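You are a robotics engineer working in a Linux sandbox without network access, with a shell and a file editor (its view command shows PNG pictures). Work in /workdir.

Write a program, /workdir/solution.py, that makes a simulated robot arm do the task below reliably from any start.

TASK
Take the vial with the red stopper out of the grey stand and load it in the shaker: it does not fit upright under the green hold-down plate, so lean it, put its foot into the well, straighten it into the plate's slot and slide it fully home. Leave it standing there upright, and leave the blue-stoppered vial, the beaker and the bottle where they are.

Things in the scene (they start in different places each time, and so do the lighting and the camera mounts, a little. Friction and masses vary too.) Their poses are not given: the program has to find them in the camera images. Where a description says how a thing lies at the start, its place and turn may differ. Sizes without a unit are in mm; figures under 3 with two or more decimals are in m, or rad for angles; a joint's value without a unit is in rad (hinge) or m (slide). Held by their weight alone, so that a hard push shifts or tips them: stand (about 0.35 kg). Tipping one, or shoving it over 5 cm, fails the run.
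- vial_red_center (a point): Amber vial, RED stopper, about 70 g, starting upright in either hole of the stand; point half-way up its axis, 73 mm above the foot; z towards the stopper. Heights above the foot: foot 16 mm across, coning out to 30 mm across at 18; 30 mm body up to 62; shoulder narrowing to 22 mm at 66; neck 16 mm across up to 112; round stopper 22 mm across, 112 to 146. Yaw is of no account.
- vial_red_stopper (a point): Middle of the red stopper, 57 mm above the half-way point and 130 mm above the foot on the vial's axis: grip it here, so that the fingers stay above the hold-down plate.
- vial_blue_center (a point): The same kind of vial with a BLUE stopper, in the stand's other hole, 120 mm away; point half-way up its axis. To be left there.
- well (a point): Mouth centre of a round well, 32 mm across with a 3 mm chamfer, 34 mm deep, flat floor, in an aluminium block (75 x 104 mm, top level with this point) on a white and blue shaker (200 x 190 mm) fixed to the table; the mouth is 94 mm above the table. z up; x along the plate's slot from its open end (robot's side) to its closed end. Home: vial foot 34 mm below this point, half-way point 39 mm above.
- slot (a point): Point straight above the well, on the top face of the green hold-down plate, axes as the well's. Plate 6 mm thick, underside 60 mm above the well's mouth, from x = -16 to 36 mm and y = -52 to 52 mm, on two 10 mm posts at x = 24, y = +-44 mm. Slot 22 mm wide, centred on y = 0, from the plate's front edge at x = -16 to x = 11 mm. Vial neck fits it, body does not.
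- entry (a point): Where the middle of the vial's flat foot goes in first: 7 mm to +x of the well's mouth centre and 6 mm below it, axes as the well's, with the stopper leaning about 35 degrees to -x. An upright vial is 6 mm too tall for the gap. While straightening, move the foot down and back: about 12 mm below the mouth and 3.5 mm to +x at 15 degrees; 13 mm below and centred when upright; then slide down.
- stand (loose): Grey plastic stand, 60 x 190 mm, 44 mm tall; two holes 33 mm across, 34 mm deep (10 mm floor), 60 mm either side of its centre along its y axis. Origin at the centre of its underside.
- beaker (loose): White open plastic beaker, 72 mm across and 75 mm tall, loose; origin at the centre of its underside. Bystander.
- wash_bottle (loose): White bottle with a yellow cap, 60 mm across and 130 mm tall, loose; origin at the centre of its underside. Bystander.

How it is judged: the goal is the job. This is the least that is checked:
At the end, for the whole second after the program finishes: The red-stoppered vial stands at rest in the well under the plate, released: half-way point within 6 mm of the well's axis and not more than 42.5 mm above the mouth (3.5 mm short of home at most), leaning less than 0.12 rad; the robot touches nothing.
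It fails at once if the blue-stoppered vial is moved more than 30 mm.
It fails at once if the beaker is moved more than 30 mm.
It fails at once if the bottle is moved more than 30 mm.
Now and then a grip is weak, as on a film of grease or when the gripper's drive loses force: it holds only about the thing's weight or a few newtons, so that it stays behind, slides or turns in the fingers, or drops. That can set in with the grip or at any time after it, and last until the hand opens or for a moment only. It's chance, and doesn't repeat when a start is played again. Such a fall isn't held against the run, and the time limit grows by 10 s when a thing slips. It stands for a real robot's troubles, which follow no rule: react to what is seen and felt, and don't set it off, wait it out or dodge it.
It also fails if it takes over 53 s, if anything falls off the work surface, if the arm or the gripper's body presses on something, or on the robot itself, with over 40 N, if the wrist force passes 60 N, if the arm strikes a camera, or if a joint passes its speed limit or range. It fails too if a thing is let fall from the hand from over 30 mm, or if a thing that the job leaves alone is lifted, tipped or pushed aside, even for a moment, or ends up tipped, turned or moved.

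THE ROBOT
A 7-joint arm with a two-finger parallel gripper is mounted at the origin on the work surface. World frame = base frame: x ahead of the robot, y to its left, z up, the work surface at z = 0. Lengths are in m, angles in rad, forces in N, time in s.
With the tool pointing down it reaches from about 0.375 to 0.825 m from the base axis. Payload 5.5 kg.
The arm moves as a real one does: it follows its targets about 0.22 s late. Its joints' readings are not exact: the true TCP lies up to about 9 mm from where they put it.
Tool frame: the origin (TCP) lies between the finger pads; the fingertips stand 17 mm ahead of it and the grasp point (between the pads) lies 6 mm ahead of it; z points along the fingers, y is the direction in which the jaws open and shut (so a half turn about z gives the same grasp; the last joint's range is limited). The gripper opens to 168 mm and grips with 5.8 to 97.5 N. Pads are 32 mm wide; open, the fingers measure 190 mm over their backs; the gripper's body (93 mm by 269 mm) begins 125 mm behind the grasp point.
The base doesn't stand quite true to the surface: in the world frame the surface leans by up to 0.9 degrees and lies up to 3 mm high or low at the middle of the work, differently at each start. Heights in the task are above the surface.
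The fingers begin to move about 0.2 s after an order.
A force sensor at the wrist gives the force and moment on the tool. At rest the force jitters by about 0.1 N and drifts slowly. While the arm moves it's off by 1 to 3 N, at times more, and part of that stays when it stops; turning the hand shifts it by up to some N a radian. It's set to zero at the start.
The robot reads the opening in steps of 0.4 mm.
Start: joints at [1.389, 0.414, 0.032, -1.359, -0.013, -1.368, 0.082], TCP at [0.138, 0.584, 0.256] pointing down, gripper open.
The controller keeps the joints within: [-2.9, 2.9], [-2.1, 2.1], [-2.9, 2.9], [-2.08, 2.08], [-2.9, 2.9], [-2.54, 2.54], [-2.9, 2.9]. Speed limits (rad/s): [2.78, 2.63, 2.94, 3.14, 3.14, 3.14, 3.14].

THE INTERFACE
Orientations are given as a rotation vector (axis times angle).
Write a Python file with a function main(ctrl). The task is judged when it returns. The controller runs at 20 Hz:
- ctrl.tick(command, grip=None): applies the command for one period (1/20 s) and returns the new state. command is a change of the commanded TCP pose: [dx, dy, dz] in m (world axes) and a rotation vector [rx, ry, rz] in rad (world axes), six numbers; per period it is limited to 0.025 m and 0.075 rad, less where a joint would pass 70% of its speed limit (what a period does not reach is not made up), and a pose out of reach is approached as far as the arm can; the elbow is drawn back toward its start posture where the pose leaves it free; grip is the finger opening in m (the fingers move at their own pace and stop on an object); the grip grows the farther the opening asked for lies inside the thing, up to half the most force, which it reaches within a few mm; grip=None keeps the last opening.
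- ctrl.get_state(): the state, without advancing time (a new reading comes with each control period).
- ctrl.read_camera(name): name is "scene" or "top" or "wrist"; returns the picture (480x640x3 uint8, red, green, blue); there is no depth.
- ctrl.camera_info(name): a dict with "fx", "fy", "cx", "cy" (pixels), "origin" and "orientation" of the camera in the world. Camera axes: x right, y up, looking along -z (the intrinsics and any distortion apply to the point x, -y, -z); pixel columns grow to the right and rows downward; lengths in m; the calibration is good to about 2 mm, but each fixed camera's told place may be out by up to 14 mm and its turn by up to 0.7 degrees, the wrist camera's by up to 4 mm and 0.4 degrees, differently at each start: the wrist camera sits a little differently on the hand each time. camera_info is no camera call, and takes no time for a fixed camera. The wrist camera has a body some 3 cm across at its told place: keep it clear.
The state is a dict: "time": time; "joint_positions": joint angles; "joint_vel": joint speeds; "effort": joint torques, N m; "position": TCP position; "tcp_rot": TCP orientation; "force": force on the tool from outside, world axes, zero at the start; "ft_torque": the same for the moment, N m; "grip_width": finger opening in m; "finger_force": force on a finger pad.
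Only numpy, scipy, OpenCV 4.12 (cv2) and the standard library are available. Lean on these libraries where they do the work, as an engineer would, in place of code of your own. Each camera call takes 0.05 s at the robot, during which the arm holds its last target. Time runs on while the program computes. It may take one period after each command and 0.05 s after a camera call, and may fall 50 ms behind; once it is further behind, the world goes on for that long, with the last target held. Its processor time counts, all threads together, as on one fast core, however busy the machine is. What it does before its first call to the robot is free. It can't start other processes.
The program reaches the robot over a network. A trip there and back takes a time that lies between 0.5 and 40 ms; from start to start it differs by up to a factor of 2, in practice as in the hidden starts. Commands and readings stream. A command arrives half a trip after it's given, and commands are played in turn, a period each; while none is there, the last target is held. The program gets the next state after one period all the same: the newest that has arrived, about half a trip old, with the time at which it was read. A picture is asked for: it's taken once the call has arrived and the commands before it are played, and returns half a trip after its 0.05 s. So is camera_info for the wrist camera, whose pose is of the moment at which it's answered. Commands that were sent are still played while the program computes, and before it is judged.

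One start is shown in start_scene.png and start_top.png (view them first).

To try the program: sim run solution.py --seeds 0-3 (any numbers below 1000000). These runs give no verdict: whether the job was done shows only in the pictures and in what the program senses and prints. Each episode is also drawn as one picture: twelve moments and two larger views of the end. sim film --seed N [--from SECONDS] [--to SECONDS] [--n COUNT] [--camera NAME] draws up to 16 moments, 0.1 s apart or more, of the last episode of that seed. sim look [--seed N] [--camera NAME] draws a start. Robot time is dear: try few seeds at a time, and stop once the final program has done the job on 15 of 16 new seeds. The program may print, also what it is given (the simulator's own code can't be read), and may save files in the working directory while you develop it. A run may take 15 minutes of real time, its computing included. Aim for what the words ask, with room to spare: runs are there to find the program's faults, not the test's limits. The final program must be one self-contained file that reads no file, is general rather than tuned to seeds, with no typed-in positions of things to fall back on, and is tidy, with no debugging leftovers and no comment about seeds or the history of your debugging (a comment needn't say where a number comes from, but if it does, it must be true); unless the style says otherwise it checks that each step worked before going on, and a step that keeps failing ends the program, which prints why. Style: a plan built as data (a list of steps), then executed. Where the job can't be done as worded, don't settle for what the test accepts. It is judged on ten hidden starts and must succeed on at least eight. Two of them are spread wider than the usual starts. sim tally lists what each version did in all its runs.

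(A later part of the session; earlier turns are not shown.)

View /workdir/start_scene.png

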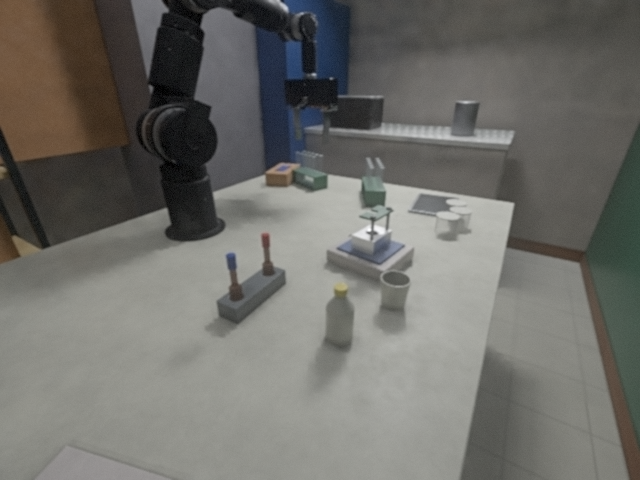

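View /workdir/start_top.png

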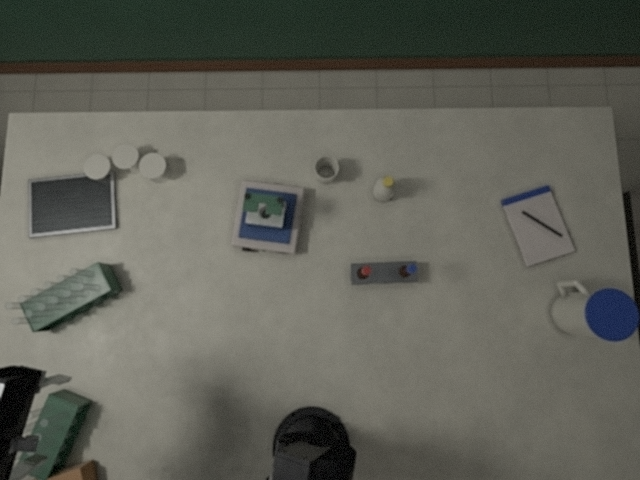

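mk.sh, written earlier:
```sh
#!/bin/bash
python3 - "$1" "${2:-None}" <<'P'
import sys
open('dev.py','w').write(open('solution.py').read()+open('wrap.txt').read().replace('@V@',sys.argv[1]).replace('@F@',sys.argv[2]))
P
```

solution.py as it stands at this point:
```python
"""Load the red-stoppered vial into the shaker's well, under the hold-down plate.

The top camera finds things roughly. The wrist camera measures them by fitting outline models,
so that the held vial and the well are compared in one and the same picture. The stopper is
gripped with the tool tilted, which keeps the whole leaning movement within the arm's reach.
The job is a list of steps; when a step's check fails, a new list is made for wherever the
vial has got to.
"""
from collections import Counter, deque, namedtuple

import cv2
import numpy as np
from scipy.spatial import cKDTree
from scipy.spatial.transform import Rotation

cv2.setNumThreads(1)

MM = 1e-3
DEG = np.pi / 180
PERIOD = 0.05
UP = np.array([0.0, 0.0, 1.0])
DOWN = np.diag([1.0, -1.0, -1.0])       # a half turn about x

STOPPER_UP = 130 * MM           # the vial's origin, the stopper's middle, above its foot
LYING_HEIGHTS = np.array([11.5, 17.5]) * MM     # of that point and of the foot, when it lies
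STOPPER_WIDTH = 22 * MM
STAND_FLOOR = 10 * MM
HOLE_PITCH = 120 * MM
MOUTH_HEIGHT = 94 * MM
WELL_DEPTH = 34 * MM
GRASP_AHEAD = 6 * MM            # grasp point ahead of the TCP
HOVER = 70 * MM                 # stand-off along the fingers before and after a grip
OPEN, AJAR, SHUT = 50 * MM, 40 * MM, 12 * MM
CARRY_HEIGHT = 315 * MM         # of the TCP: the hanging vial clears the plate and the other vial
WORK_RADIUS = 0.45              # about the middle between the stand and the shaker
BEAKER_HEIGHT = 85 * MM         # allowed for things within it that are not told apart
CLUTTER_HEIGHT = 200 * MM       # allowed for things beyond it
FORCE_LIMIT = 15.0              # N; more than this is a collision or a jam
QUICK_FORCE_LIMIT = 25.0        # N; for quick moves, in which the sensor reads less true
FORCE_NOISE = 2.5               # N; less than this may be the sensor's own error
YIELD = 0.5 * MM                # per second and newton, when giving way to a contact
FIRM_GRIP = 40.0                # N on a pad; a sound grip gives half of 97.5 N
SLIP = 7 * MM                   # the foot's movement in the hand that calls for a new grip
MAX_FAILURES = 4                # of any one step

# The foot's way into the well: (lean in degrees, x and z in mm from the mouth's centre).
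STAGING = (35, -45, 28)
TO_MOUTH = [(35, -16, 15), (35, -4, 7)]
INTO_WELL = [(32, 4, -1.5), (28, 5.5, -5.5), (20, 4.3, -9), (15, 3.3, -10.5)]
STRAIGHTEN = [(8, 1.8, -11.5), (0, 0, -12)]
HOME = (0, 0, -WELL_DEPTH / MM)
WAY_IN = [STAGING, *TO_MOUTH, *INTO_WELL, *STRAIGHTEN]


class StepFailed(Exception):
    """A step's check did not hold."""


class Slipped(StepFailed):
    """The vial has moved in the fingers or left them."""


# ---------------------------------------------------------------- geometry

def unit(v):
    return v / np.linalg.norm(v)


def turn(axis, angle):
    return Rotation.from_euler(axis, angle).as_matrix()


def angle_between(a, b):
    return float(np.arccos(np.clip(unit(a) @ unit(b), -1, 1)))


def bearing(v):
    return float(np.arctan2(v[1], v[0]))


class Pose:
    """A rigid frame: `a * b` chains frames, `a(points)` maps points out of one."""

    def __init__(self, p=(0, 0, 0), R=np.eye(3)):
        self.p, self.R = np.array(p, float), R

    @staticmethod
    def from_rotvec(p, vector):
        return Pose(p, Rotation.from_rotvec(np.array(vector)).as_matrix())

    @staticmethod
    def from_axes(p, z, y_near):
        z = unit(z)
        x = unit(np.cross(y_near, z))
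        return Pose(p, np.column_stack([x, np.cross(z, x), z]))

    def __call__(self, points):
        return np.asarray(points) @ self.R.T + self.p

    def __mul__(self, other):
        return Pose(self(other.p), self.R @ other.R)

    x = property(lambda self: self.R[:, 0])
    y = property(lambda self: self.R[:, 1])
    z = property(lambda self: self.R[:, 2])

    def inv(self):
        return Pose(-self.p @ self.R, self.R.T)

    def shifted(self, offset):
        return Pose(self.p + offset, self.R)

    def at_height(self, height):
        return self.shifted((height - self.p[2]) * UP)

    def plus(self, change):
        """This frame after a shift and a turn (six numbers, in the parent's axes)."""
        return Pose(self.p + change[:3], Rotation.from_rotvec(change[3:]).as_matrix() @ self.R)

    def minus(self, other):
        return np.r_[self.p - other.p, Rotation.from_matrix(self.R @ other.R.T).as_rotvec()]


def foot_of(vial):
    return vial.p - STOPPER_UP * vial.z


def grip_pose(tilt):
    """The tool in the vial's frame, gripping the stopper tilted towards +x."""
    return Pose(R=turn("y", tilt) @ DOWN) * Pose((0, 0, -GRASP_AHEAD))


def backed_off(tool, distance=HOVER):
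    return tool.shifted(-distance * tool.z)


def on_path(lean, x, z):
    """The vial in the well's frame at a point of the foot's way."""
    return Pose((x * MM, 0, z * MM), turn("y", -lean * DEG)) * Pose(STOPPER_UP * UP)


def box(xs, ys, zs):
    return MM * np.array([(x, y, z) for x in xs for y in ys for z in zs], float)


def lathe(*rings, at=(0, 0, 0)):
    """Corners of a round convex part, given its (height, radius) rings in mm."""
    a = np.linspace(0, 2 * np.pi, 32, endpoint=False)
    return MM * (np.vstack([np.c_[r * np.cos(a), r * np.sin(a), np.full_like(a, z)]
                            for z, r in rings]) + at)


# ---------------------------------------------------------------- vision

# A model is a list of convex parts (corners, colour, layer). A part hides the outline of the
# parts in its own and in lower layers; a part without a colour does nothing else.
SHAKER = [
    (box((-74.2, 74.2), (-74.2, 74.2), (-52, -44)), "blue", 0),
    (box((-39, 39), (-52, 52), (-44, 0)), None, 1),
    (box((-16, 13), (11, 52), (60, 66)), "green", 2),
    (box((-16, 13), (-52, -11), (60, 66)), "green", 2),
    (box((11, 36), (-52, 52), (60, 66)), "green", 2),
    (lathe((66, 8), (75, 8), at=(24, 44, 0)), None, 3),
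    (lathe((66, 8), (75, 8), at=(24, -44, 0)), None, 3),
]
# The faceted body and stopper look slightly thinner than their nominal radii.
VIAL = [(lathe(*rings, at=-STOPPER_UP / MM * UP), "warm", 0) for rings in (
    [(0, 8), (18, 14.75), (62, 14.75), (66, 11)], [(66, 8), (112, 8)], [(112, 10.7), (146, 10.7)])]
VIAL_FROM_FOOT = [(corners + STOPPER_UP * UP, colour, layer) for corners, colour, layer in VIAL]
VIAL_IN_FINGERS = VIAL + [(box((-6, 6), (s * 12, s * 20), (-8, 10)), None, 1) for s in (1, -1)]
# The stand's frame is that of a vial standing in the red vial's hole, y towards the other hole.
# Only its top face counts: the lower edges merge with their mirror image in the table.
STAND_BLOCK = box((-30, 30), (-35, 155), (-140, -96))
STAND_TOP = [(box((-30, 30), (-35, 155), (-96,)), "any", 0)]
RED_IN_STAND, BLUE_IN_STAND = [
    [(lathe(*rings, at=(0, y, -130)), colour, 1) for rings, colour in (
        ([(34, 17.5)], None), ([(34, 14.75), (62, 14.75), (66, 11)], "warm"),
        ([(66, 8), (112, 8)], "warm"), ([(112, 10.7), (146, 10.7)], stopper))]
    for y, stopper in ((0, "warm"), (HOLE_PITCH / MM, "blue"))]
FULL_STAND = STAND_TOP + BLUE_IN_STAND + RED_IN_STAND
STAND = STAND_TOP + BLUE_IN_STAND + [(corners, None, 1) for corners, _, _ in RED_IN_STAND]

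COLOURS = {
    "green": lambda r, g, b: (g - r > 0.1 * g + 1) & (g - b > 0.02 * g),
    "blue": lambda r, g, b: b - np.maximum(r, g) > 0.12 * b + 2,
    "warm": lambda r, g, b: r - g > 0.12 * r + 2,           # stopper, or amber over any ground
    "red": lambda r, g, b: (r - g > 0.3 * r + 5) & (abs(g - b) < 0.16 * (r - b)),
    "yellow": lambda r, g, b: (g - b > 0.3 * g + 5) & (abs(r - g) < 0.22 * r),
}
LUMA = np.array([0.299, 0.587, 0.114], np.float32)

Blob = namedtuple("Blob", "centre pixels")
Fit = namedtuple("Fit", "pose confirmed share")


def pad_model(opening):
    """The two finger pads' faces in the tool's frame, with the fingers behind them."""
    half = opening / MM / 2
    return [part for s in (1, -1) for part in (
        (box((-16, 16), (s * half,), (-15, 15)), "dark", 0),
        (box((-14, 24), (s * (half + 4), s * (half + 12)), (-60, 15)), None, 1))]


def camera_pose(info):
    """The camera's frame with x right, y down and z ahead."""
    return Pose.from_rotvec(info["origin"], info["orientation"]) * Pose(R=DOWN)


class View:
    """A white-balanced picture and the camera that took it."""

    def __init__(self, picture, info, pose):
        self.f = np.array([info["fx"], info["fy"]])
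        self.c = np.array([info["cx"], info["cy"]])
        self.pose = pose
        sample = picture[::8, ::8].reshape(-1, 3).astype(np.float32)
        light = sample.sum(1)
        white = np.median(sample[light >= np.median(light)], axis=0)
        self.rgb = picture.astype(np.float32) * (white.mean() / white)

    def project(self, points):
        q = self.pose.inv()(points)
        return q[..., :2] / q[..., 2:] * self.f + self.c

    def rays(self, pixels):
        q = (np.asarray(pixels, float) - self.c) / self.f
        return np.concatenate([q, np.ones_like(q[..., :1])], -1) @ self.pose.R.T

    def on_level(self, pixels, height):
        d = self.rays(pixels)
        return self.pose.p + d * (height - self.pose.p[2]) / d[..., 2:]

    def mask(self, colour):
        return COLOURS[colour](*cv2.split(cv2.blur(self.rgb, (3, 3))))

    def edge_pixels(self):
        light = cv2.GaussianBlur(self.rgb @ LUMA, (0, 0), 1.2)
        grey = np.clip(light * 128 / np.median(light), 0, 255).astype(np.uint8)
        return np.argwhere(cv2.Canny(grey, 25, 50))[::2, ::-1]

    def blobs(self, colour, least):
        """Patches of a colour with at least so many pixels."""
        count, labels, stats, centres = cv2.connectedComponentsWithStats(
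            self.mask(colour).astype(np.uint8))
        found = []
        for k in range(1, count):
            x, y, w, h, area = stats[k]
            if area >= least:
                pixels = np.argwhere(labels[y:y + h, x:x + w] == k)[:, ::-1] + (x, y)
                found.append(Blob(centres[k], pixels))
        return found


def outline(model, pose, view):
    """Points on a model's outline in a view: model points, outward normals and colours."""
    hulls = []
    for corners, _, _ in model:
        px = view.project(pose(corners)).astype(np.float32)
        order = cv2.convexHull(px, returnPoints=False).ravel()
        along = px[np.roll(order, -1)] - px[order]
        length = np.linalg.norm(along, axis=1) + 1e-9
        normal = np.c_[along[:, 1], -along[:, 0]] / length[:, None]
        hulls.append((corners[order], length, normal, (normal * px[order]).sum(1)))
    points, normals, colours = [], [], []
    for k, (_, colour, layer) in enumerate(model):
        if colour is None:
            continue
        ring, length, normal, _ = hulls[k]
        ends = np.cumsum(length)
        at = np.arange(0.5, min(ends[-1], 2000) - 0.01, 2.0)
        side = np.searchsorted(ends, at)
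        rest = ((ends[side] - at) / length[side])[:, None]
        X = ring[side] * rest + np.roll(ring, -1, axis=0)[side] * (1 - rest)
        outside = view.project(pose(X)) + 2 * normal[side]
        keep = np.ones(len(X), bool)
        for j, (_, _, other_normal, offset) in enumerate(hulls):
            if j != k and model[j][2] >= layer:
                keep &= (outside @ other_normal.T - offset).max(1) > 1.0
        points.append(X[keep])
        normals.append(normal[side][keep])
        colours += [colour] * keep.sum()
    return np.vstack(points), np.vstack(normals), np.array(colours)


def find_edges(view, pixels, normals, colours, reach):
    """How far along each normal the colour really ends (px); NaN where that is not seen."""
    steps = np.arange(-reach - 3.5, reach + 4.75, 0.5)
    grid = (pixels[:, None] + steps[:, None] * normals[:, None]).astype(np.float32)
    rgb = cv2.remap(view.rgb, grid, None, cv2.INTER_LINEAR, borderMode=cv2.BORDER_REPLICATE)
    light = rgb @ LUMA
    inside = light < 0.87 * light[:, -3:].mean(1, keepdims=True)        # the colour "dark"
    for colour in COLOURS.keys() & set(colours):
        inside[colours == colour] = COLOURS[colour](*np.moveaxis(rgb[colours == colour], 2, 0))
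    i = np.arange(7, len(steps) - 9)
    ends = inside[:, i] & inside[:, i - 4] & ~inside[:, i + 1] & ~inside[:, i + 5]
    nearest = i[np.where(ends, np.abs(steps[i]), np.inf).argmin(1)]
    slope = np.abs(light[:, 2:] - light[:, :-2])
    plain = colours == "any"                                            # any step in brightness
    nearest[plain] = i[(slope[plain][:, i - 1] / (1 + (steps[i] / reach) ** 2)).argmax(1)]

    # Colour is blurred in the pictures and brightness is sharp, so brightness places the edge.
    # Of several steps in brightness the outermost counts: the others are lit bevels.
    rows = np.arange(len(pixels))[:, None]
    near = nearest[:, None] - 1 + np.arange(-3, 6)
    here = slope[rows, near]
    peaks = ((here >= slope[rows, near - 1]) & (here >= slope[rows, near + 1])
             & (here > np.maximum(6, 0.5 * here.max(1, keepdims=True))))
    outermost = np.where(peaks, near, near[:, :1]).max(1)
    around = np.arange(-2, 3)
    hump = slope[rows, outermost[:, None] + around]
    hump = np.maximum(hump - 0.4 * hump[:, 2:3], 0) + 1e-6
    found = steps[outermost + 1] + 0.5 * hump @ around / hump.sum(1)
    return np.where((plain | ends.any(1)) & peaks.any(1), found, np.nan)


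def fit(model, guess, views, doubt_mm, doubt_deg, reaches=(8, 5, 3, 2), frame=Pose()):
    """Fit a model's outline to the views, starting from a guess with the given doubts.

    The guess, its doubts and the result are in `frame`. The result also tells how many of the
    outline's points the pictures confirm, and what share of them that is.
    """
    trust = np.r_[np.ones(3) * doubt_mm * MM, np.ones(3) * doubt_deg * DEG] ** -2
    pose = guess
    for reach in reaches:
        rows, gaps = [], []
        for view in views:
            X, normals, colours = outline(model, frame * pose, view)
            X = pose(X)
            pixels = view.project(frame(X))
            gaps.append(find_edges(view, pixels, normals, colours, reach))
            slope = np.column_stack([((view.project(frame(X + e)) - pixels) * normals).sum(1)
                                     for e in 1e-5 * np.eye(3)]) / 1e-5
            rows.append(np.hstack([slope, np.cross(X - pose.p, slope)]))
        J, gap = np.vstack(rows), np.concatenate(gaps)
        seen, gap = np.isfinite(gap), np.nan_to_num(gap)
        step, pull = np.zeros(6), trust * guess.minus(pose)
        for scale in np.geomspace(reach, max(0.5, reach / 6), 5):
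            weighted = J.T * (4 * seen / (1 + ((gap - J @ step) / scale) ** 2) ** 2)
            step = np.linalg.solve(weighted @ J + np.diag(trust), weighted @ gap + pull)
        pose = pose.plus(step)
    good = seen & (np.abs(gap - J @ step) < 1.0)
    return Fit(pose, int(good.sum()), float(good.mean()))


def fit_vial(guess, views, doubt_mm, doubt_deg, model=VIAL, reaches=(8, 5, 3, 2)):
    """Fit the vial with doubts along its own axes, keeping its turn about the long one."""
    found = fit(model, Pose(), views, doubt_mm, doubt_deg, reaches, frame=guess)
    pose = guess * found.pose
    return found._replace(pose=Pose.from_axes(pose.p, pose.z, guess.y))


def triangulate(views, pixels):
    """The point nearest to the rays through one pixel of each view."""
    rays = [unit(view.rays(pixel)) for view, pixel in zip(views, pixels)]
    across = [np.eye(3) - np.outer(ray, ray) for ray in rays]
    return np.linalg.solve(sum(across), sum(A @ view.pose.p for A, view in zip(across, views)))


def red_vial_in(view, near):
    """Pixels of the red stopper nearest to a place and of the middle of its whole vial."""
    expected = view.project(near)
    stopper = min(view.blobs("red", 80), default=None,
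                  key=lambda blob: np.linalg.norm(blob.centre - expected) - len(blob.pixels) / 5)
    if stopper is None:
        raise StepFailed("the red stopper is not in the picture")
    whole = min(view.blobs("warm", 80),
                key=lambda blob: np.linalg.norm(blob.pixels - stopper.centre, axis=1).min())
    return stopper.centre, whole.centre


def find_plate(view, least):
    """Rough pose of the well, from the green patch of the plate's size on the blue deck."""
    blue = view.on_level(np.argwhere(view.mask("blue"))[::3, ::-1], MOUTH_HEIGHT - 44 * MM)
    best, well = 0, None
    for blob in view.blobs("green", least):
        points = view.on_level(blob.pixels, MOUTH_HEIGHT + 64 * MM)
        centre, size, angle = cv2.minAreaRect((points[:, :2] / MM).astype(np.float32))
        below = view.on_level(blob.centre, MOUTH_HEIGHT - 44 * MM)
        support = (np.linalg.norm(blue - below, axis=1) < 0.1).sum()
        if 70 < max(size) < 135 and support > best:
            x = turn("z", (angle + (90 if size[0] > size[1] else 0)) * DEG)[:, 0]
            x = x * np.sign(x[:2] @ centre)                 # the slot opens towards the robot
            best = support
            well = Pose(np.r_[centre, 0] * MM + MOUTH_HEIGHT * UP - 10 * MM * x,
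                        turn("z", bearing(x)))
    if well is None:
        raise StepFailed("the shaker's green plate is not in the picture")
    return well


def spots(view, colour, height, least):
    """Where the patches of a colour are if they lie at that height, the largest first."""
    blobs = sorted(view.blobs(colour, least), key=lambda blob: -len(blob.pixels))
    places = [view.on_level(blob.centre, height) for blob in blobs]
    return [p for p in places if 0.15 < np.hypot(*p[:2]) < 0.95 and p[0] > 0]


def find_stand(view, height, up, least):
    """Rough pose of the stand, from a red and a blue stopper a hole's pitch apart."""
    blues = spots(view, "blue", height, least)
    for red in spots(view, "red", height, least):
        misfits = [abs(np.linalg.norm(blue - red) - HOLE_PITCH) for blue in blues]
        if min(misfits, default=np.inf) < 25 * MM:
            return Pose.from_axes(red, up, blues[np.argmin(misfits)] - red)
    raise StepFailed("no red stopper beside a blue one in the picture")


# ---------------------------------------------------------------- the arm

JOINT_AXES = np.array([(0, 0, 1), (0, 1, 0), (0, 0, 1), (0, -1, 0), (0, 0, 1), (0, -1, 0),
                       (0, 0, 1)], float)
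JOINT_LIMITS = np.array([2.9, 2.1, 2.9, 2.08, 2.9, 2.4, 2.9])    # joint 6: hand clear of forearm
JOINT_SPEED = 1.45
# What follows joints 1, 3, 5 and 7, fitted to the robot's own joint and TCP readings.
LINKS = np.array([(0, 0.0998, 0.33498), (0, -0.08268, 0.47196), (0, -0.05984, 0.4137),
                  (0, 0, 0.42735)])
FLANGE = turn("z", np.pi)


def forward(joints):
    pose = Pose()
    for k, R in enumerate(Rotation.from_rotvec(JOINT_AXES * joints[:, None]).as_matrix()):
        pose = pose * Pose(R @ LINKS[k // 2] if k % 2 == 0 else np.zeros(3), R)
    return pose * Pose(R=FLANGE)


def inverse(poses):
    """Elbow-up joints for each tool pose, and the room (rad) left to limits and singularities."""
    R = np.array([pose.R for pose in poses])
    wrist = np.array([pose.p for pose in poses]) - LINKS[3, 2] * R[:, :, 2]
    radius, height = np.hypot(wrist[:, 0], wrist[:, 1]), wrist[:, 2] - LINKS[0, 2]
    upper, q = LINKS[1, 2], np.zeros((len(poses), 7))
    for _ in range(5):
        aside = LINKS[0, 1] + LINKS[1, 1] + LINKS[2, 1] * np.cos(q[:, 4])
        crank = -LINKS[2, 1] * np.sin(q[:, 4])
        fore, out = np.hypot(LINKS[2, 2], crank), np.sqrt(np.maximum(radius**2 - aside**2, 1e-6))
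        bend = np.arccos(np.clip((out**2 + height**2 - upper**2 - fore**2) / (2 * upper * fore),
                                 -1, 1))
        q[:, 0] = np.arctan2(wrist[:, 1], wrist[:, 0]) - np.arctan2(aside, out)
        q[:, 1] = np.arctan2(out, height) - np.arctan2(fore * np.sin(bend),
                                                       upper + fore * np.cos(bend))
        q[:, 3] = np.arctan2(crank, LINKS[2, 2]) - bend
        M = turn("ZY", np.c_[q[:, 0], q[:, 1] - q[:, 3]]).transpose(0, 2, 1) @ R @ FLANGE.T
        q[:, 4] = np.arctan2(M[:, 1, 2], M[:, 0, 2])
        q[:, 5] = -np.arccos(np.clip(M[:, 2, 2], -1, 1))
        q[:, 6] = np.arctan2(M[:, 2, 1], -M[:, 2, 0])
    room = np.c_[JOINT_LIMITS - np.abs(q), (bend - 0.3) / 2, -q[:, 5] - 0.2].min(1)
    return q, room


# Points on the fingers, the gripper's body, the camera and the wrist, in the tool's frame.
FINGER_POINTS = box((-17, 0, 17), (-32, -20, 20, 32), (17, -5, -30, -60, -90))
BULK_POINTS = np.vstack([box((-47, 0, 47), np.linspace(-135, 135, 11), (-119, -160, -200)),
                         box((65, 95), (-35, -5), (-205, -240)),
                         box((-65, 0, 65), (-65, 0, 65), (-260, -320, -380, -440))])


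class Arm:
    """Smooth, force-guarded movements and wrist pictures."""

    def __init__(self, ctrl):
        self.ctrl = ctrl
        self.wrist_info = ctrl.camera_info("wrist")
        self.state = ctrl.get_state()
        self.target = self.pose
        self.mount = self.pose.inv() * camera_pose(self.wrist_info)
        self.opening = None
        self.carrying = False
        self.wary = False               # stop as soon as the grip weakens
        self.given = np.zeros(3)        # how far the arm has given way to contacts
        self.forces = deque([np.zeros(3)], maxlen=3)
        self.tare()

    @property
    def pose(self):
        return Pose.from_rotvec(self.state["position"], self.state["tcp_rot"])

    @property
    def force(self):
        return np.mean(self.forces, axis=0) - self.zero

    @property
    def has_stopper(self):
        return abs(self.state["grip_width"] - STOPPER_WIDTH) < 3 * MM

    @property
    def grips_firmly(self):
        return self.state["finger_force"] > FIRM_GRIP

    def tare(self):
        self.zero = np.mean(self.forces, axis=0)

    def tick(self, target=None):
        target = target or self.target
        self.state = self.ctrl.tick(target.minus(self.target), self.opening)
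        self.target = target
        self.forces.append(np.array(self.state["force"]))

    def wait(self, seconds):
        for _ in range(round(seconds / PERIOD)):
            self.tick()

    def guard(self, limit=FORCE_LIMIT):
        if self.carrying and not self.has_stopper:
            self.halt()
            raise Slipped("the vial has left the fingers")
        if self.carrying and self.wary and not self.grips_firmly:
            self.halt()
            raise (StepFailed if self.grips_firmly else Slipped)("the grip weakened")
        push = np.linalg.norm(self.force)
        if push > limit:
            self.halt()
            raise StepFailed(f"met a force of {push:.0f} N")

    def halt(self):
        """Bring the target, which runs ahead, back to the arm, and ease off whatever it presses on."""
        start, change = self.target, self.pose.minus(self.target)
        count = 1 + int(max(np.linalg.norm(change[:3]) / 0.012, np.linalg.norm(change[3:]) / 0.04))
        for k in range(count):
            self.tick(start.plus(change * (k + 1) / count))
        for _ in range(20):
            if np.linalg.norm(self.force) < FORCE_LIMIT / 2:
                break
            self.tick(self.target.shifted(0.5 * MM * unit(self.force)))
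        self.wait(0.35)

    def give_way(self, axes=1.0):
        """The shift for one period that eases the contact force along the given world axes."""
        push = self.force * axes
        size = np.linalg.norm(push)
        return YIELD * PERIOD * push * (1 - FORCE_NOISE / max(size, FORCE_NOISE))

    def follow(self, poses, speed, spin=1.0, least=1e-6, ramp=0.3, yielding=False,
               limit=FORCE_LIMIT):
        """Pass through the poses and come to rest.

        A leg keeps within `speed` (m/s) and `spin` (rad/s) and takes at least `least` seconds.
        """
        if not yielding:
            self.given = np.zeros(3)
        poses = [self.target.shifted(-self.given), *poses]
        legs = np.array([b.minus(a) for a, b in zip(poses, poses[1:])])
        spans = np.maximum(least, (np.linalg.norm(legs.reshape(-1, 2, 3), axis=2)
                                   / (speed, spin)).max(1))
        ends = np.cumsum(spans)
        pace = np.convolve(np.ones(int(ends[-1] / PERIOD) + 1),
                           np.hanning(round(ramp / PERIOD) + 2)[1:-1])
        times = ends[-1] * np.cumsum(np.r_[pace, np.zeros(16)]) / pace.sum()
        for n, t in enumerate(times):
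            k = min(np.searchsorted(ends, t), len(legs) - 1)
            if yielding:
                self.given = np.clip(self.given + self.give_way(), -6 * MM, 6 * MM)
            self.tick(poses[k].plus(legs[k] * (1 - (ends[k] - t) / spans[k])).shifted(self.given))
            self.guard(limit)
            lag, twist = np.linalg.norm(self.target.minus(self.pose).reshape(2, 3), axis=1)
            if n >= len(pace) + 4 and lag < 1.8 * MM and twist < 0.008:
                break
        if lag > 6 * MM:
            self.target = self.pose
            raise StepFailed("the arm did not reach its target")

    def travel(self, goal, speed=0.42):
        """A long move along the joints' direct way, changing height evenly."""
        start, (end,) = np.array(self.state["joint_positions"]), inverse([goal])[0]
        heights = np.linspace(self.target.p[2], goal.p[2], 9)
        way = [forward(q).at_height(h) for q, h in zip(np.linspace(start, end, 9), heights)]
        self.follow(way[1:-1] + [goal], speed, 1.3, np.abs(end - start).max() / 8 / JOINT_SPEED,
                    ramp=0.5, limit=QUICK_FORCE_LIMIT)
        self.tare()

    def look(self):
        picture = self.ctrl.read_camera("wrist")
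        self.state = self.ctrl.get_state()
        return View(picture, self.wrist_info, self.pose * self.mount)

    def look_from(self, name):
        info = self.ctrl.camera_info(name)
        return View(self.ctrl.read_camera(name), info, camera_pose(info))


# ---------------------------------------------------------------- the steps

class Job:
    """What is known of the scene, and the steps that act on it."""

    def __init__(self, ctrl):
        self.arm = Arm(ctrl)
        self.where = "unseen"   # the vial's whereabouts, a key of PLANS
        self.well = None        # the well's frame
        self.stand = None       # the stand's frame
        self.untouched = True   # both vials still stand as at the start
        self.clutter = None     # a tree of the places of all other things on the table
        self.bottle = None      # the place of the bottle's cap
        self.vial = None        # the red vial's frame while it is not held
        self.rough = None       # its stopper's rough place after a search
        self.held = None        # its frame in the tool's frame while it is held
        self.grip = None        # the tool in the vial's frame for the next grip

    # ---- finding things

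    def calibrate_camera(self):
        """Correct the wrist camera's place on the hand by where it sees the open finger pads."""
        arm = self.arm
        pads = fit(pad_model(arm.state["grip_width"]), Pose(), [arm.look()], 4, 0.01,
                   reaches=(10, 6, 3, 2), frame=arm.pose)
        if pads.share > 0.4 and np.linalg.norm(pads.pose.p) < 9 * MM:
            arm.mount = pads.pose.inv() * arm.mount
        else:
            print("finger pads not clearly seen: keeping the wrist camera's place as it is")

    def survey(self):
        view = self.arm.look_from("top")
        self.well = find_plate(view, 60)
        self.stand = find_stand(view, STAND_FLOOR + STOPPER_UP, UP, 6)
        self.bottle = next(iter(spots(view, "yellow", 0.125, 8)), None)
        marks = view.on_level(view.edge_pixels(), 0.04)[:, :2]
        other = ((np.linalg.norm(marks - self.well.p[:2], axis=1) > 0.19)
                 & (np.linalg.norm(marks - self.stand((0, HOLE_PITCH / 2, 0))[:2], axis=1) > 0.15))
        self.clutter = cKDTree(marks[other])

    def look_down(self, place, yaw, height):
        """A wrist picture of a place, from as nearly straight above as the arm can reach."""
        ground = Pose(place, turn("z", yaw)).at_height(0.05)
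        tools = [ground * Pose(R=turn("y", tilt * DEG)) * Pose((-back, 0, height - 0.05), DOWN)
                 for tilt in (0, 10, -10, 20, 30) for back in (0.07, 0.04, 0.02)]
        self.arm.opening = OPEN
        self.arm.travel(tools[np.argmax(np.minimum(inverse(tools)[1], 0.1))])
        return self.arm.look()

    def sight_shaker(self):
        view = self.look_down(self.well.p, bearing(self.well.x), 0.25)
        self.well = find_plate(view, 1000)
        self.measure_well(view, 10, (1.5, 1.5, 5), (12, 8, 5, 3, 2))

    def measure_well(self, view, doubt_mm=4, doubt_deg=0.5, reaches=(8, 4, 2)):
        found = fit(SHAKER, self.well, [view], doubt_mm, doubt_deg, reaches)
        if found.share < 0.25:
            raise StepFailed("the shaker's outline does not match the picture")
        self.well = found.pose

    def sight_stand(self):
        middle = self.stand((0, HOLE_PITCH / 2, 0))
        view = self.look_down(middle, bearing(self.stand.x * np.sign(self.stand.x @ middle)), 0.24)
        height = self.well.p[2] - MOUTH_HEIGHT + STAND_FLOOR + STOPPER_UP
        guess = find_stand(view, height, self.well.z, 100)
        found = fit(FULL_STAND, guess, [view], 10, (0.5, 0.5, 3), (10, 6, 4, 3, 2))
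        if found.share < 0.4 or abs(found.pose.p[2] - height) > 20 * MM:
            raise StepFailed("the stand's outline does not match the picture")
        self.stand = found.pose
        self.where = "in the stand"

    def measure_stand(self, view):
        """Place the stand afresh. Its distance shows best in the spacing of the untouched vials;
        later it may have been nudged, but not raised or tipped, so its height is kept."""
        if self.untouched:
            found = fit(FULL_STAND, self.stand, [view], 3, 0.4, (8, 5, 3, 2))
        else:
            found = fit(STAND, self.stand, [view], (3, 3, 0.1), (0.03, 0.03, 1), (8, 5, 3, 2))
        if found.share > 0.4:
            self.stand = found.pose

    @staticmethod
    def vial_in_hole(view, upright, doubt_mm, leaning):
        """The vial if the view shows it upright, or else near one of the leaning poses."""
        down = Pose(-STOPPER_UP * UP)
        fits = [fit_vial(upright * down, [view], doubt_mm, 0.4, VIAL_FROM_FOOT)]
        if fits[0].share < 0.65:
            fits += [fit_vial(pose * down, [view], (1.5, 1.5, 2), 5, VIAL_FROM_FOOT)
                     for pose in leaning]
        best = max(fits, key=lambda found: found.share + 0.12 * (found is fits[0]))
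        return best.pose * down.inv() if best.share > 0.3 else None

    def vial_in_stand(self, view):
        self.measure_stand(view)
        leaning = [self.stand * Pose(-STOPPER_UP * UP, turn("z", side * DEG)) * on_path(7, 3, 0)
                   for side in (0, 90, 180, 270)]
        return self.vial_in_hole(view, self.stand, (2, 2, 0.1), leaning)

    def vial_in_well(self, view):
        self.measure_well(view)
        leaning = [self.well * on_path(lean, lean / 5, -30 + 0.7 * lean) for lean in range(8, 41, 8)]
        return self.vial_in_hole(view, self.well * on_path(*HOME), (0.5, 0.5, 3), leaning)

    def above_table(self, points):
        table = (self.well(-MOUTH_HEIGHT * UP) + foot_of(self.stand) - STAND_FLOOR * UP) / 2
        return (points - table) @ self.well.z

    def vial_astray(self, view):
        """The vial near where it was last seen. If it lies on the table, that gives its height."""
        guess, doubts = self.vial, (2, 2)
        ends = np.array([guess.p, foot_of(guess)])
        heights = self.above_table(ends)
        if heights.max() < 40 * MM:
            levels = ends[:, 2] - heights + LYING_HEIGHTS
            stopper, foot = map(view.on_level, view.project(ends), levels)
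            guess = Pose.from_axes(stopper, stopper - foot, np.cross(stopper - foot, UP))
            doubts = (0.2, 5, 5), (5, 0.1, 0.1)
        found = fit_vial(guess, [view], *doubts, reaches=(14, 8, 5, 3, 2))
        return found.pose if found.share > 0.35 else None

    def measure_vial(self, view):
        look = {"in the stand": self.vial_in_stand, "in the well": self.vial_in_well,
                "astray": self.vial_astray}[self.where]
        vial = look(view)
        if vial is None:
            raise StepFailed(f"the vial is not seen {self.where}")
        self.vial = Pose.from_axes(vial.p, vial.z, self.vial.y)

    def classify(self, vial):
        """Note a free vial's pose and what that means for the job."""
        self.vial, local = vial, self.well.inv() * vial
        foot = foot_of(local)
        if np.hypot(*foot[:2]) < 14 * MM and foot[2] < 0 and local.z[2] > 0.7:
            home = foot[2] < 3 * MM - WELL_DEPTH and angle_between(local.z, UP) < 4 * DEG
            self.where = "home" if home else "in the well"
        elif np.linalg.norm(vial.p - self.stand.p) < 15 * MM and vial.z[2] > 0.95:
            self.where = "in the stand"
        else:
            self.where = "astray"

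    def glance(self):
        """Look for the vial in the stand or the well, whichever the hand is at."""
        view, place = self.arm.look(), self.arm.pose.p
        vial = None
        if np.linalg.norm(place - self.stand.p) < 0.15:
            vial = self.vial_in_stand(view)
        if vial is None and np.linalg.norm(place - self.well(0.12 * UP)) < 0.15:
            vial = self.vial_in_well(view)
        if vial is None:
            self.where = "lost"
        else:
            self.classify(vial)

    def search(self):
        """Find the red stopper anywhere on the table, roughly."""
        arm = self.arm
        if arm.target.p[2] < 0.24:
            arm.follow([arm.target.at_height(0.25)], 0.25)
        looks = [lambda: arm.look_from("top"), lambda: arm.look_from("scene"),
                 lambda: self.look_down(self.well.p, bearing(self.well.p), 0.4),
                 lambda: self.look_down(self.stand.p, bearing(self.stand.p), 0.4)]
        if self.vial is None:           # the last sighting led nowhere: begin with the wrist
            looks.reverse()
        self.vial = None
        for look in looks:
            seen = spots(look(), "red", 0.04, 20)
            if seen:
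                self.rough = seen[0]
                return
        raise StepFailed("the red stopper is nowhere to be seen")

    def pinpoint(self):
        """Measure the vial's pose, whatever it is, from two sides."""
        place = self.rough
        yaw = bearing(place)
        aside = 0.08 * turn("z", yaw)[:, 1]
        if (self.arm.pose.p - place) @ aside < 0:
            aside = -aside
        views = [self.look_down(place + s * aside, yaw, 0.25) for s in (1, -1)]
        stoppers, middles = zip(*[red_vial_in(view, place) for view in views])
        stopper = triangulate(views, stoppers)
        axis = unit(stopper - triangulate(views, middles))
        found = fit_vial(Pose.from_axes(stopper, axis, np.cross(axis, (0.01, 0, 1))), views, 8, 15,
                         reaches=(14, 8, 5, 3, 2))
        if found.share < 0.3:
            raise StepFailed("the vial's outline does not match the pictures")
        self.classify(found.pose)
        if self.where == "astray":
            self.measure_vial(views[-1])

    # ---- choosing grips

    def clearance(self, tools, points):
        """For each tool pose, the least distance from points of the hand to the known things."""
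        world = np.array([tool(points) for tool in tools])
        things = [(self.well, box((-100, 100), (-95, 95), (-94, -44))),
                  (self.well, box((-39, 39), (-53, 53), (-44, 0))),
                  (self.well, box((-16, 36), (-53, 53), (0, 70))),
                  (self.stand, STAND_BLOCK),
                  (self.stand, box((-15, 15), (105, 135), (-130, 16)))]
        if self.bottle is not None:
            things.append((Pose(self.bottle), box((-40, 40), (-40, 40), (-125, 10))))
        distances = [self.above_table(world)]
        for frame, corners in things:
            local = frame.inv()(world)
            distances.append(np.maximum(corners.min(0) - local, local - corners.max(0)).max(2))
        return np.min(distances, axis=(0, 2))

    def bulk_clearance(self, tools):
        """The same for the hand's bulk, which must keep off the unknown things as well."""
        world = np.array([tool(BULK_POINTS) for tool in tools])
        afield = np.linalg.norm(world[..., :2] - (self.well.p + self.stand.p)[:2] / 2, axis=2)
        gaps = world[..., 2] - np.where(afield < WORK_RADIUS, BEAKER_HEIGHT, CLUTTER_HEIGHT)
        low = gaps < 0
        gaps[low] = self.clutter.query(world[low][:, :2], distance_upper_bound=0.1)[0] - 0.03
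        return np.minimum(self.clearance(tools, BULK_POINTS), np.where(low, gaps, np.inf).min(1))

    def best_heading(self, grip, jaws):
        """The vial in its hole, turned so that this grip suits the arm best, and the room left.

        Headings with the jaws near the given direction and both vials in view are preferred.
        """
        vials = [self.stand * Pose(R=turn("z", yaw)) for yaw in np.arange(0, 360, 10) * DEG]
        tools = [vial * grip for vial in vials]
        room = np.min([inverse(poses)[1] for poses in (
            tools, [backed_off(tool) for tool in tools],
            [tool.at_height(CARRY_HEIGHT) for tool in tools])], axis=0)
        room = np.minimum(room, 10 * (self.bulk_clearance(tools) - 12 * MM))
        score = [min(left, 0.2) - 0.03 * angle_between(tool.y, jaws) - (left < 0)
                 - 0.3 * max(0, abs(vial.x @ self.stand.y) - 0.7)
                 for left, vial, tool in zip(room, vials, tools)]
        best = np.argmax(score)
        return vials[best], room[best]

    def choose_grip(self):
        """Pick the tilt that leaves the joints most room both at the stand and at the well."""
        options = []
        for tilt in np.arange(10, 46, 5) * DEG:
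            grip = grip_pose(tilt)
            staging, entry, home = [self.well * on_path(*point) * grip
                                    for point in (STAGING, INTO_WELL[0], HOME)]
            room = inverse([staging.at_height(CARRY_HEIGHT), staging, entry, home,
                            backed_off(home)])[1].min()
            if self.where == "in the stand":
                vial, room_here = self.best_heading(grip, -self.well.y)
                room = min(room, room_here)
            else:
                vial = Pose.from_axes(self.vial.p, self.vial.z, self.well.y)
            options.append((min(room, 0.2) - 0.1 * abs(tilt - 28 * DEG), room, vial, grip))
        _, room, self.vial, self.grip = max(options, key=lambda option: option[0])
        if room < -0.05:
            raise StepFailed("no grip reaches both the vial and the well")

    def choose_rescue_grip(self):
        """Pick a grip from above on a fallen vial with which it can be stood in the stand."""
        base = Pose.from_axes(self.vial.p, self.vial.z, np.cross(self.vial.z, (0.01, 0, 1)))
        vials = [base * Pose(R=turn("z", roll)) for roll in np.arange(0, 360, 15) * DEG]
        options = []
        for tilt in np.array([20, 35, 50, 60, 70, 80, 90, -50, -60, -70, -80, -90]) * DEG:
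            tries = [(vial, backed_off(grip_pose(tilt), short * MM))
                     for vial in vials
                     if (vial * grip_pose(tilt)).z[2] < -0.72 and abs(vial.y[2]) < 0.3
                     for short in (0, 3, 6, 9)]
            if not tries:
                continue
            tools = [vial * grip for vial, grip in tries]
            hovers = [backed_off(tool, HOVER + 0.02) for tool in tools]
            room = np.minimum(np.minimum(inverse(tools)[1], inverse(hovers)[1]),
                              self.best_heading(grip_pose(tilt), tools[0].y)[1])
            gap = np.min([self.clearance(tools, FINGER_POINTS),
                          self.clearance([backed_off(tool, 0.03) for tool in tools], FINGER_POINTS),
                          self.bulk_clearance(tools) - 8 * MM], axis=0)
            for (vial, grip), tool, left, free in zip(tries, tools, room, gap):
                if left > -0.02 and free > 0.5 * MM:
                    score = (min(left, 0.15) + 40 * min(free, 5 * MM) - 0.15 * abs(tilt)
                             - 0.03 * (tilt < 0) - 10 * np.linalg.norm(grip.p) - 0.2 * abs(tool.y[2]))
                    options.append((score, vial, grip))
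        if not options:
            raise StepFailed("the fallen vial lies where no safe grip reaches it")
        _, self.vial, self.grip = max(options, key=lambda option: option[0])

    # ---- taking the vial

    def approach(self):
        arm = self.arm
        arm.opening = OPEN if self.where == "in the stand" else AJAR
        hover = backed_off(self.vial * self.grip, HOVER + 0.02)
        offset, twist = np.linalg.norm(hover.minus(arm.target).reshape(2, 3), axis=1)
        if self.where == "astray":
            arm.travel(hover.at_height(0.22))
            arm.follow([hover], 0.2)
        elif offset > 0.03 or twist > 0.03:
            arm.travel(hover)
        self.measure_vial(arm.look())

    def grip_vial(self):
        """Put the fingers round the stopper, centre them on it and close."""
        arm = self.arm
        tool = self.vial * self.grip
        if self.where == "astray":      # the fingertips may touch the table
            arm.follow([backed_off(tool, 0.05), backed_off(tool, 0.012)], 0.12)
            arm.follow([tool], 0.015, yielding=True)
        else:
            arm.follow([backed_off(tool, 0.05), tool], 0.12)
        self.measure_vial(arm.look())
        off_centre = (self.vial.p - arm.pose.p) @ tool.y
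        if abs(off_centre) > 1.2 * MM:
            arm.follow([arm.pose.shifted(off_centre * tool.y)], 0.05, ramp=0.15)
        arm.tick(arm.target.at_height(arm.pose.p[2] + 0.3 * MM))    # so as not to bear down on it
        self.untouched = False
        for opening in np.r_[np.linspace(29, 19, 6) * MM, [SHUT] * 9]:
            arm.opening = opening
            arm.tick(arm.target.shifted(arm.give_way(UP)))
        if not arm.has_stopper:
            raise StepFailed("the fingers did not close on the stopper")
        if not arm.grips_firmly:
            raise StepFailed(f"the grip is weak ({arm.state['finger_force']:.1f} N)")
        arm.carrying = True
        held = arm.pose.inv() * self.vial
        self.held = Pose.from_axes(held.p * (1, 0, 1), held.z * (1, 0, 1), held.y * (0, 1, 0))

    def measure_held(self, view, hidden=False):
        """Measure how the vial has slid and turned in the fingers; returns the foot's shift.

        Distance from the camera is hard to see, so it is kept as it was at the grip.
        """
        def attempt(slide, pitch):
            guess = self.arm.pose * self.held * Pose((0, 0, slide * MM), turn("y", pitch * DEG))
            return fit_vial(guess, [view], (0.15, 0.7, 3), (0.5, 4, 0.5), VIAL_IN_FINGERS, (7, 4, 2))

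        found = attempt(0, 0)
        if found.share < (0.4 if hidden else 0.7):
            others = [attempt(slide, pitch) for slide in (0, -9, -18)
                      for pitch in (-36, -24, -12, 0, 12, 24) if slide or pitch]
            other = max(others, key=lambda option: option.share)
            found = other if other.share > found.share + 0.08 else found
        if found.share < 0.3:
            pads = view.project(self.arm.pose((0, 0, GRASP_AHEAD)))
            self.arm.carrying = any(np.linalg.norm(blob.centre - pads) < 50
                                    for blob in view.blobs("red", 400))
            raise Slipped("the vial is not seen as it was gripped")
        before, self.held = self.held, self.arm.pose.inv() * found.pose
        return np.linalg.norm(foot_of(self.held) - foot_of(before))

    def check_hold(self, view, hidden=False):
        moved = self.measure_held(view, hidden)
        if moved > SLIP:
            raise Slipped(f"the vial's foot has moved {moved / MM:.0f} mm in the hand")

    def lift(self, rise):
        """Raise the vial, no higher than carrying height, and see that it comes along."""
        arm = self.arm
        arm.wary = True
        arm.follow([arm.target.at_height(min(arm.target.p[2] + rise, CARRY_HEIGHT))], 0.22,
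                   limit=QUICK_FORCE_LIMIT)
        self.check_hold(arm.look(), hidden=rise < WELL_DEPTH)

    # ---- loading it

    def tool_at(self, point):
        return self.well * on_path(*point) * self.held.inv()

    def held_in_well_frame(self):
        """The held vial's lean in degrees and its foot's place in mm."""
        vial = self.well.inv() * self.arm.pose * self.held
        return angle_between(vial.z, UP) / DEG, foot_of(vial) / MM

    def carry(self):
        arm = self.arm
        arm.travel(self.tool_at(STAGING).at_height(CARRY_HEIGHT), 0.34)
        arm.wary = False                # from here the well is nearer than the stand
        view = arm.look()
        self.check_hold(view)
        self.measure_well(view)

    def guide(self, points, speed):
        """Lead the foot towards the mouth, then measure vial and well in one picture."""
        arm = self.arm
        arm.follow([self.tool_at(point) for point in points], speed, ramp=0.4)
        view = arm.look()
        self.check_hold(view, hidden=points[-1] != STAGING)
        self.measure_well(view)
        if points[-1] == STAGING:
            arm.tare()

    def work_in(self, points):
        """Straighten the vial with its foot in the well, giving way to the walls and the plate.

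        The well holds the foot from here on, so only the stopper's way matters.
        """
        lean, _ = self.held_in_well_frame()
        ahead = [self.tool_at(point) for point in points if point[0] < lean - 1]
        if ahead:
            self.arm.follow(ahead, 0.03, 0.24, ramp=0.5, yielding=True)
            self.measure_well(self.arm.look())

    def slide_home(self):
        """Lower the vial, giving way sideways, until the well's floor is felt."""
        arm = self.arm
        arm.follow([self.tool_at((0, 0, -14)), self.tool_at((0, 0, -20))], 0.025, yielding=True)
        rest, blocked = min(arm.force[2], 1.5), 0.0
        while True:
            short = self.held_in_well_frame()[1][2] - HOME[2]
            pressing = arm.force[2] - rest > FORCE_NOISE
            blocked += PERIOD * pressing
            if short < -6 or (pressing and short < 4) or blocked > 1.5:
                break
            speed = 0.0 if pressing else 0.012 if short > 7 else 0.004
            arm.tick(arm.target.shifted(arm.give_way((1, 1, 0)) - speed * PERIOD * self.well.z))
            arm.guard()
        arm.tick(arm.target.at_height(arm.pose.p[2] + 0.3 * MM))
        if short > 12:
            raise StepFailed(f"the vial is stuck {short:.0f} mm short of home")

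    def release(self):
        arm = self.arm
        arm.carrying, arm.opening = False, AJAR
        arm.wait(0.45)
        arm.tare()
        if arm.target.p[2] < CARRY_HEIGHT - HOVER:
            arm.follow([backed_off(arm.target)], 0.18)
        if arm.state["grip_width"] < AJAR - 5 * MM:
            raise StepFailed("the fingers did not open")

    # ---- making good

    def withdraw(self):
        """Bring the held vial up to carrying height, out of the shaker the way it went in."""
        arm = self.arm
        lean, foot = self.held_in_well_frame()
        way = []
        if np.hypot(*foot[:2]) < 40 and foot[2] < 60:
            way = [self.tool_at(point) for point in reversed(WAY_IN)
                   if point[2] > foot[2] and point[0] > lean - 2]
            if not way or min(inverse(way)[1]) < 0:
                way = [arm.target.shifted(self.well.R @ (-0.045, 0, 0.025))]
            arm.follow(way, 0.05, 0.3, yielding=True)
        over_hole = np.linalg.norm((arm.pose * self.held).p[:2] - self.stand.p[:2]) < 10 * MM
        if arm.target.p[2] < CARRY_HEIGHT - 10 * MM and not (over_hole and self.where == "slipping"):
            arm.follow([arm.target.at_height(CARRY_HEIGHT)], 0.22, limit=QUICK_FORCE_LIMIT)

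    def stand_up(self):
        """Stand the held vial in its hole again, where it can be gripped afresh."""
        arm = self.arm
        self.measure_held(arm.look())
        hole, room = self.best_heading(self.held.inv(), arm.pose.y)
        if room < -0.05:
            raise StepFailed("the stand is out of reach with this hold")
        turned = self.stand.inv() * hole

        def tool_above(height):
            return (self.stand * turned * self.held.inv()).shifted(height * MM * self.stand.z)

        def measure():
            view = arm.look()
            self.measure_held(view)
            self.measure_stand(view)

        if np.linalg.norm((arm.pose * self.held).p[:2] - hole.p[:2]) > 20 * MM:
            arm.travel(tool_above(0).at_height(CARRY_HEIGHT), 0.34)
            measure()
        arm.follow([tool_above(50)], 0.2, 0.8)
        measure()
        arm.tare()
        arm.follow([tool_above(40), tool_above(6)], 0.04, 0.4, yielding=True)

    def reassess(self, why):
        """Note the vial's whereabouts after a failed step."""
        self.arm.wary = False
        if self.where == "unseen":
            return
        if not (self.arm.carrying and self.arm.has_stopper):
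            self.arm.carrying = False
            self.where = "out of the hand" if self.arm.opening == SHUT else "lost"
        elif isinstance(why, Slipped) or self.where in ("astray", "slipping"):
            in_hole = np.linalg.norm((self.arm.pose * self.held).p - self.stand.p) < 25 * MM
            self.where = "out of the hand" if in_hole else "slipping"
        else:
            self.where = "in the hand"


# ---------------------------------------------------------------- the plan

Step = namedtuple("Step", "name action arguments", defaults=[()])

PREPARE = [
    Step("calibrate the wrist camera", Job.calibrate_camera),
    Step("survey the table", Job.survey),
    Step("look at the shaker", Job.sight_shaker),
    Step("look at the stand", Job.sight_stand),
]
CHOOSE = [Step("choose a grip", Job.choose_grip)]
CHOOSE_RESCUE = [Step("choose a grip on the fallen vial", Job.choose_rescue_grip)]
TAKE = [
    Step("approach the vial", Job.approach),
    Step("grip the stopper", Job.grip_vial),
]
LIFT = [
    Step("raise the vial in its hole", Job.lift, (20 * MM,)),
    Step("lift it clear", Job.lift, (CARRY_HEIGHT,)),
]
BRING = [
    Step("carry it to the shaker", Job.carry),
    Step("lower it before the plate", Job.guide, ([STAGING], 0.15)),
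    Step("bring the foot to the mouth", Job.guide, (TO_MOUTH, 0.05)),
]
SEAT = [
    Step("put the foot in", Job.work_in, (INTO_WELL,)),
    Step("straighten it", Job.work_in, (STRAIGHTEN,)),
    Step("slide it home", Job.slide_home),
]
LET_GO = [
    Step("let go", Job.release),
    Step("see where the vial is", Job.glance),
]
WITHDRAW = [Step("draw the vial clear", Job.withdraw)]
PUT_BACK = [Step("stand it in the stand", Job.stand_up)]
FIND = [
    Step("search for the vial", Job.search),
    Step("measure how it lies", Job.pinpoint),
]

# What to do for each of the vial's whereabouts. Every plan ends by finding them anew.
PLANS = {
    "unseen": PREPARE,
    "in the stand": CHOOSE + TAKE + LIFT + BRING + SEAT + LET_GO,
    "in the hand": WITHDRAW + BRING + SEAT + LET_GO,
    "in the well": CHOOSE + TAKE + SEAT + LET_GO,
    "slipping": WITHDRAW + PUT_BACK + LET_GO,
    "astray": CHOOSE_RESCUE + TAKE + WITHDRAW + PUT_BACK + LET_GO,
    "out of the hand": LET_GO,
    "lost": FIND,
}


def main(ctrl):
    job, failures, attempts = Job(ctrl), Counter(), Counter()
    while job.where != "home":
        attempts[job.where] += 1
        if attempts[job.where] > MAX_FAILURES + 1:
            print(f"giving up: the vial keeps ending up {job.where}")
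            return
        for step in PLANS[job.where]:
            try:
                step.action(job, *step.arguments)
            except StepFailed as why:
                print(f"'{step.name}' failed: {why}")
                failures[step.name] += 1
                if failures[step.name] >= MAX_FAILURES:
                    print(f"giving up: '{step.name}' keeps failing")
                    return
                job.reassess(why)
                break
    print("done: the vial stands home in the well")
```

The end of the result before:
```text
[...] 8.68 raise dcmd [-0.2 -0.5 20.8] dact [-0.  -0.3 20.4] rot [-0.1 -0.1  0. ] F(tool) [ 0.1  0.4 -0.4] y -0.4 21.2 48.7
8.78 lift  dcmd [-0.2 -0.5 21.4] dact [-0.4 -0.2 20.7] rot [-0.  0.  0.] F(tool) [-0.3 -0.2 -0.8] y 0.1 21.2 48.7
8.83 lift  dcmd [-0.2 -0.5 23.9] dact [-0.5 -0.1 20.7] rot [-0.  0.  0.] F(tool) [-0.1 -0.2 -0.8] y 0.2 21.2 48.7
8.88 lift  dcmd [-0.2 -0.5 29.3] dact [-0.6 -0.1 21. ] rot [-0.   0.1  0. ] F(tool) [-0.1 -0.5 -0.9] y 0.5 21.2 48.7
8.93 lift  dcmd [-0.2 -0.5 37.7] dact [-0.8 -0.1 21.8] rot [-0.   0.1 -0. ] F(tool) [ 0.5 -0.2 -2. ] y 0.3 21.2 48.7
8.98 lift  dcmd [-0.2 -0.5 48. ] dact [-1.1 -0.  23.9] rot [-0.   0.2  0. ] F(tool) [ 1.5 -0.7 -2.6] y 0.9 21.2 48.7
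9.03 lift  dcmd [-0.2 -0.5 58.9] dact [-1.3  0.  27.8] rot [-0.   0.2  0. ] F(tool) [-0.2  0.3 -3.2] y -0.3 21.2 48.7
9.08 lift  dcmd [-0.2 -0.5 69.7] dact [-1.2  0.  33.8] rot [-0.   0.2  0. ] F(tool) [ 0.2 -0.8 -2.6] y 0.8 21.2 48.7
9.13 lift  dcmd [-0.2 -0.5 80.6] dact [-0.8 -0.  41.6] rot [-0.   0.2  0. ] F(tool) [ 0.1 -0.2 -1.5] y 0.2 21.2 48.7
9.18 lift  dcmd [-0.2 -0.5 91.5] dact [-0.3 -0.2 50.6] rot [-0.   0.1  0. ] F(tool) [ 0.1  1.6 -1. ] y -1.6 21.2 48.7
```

```bash
cd /workdir && python3 - <<'E'
s=open('solution.py').read()
s=s.replace('''    def lift(self, rise):''','''    def lift(self, rise, speed):''')
s=s.replace('''CARRY_HEIGHT))], 0.22,
                   limit=QUICK_FORCE_LIMIT)
        self.check_hold''','''CARRY_HEIGHT))], speed,
                   ramp=0.5, limit=QUICK_FORCE_LIMIT)
        self.check_hold''')
s=s.replace('''    Step("raise the vial in its hole", Job.lift, (20 * MM,)),
    Step("lift it clear", Job.lift, (CARRY_HEIGHT,)),''','''    Step("raise the vial in its hole", Job.lift, (22 * MM, 0.025)),
    Step("lift it clear", Job.lift, (CARRY_HEIGHT, 0.22)),''')
s=s.replace('''            raise (StepFailed if self.grips_firmly else Slipped)("the grip weakened")
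''','''            if self.grips_firmly:
                raise StepFailed("the grip weakened for a moment")
            raise Slipped("the grip has weakened")
''')
s=s.replace('''"""Bring the target, which runs ahead, back to the arm, and ease off whatever it presses on."""''','''"""Bring the target, which runs ahead, back to the arm, and ease off any contact."""''')
open('solution.py','w').write(s)
E
./mk.sh 1; sim run dev.py --seeds 40-41; sim tally | tail -2
```

```text
seed 40: ran (28.27 s, 0.36 s of it while the program computed)
  peaks (forces smoothed over 0.04 s; joint_speed as a share of its limit): {'wrist_N': 10.54, 'joint_speed': 0.37}
  printed:
    0.0 look at the shaker           Fmax [-3.8  0.8 -1.2] shares shaker 0.78
    2.7 look at the stand            Fmax [-0.1 -2.8 -0.7] shares stand 0.89
    4.8 approach the vial            Fmax [-2.3 -1.2  1.4] shares foot 0.71 stand 0.85
    6.3 grip the stopper             Fmax [-1.5 -1.6  0.1] give [0. 0. 0.] foot [  76.5 -333.1  -82.9] shares foot 0.71 stand 0.82
    9.2 raise the vial in its hole   Fmax [ 0.3 -0.4 -1.8] give [0. 0. 0.] foot [  79.6 -334.8  -61.2] shares held 0.71
    10.8 lift it clear                Fmax [ 0.4 -1.2 -3. ] give [0. 0. 0.] foot [  75.7 -336.2   84. ] shares held 0.78
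    12.3 carry it to the shaker       Fmax [ 2.7 -1.8 -0.7] give [0. 0. 0.] foot [-45.4  -0.7 109.4] shares held 0.82 shaker 0.64
    14.5 lower it before the plate    Fmax [ 1.1 -0.2  2. ] give [0. 0. 0.] foot [-45.2   0.4  29.6] shares held 0.81 shaker 0.82
    15.8 bring the foot to the mouth  Fmax [-0.6  0.8  0.7] give [0. 0. 0.] foot [-3.  -1.8  6.9] shares held 0.87 shaker 0.61
    17.6 put the foot in              Fmax [-1.   0.6 -0.7] give [0. 0. 0.] foot [  2.4  -1.  -11. ] shares shaker 0.79
    20.1 straighten it                Fmax [ 1.  -0.6 -1. ] give [0. 0. 0.] foot [ -0.4   0.6 -11.4] shares shaker 0.86
    22.0 slide it home                Fmax [ 0.9 -0.3  9.7] give [0. 0. 0.] foot [  0.    0.2 -35.8] shares 
    25.4 let go                       Fmax [ 0.4 -0.2 10.9] shares 
    done: the vial stands home in the well
    end 26.8 data/r_e3e26b.pkl
seed 41: ran (26.95 s, 0.15 s of it while the program computed)
  peaks (forces smoothed over 0.04 s; joint_speed as a share of its limit): {'wrist_N': 11.34, 'joint_speed': 0.32}
  printed:
    0.0 look at the shaker           Fmax [-4.1  0.9 -0.2] shares shaker 0.75
    2.6 look at the stand            Fmax [ 2.4  4.3 -0.3] shares stand 0.87
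    4.3 approach the vial            Fmax [-2.8 -0.1  0.1] shares foot 0.67 stand 0.81
    5.6 grip the stopper             Fmax [ 0.6 -1.3  1. ] give [0. 0. 0.] foot [-235.6 -363.3  -87. ] shares foot 0.76 stand 0.80
    7.8 raise the vial in its hole   Fmax [-0.3 -0.2 -1.5] give [0. 0. 0.] foot [-234.6 -363.8  -64.7] shares held 0.76
    9.4 lift it clear                Fmax [-1.   0.5 -2.3] give [0. 0. 0.] foot [-238.1 -365.2   77.6] shares held 0.90
    10.9 carry it to the shaker       Fmax [-0.5 -3.9  0.5] give [0. 0. 0.] foot [-44.1  -1.1 112.5] shares held 0.82 shaker 0.76
    12.9 lower it before the plate    Fmax [ 1.4 -0.6 -0.9] give [0. 0. 0.] foot [-45.4   0.6  29.3] shares held 0.85 shaker 0.78
    14.2 bring the foot to the mouth  Fmax [ 0.1 -0.1 -1.3] give [0. 0. 0.] foot [-3.3 -2.   7.4] shares held 0.80 shaker 0.72
    16.1 put the foot in              Fmax [-1.3 -0.1 -0.5] give [0. 0. 0.] foot [  2.3   0.6 -12.3] shares shaker 0.84
    18.6 straighten it                Fmax [-0.5 -0.7 -0.5] give [0. 0. 0.] foot [ -1.2   0.  -12.9] shares shaker 0.80
    20.5 slide it home                Fmax [-0.6 -0.1  9.9] give [0. 0. 0.] foot [  0.2   0.1 -36.4] shares 
    24.1 let go                       Fmax [-0.6 -0.4 11.7] shares 
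    done: the vial stands home in the well
    end 25.5 data/r_28e8ed.pkl
seed 40 drawn, picture: /workdir/pics/film_37_40.png
seed 41 drawn, picture: /workdir/pics/film_37_41.png
2 run
version 14, dev.py: 2 runs, on seeds 40-41; peak wrist force 11 N, highest fall 0 mm, largest shift of a thing to be left alone 1 mm
The program as it stands hasn't run.
```

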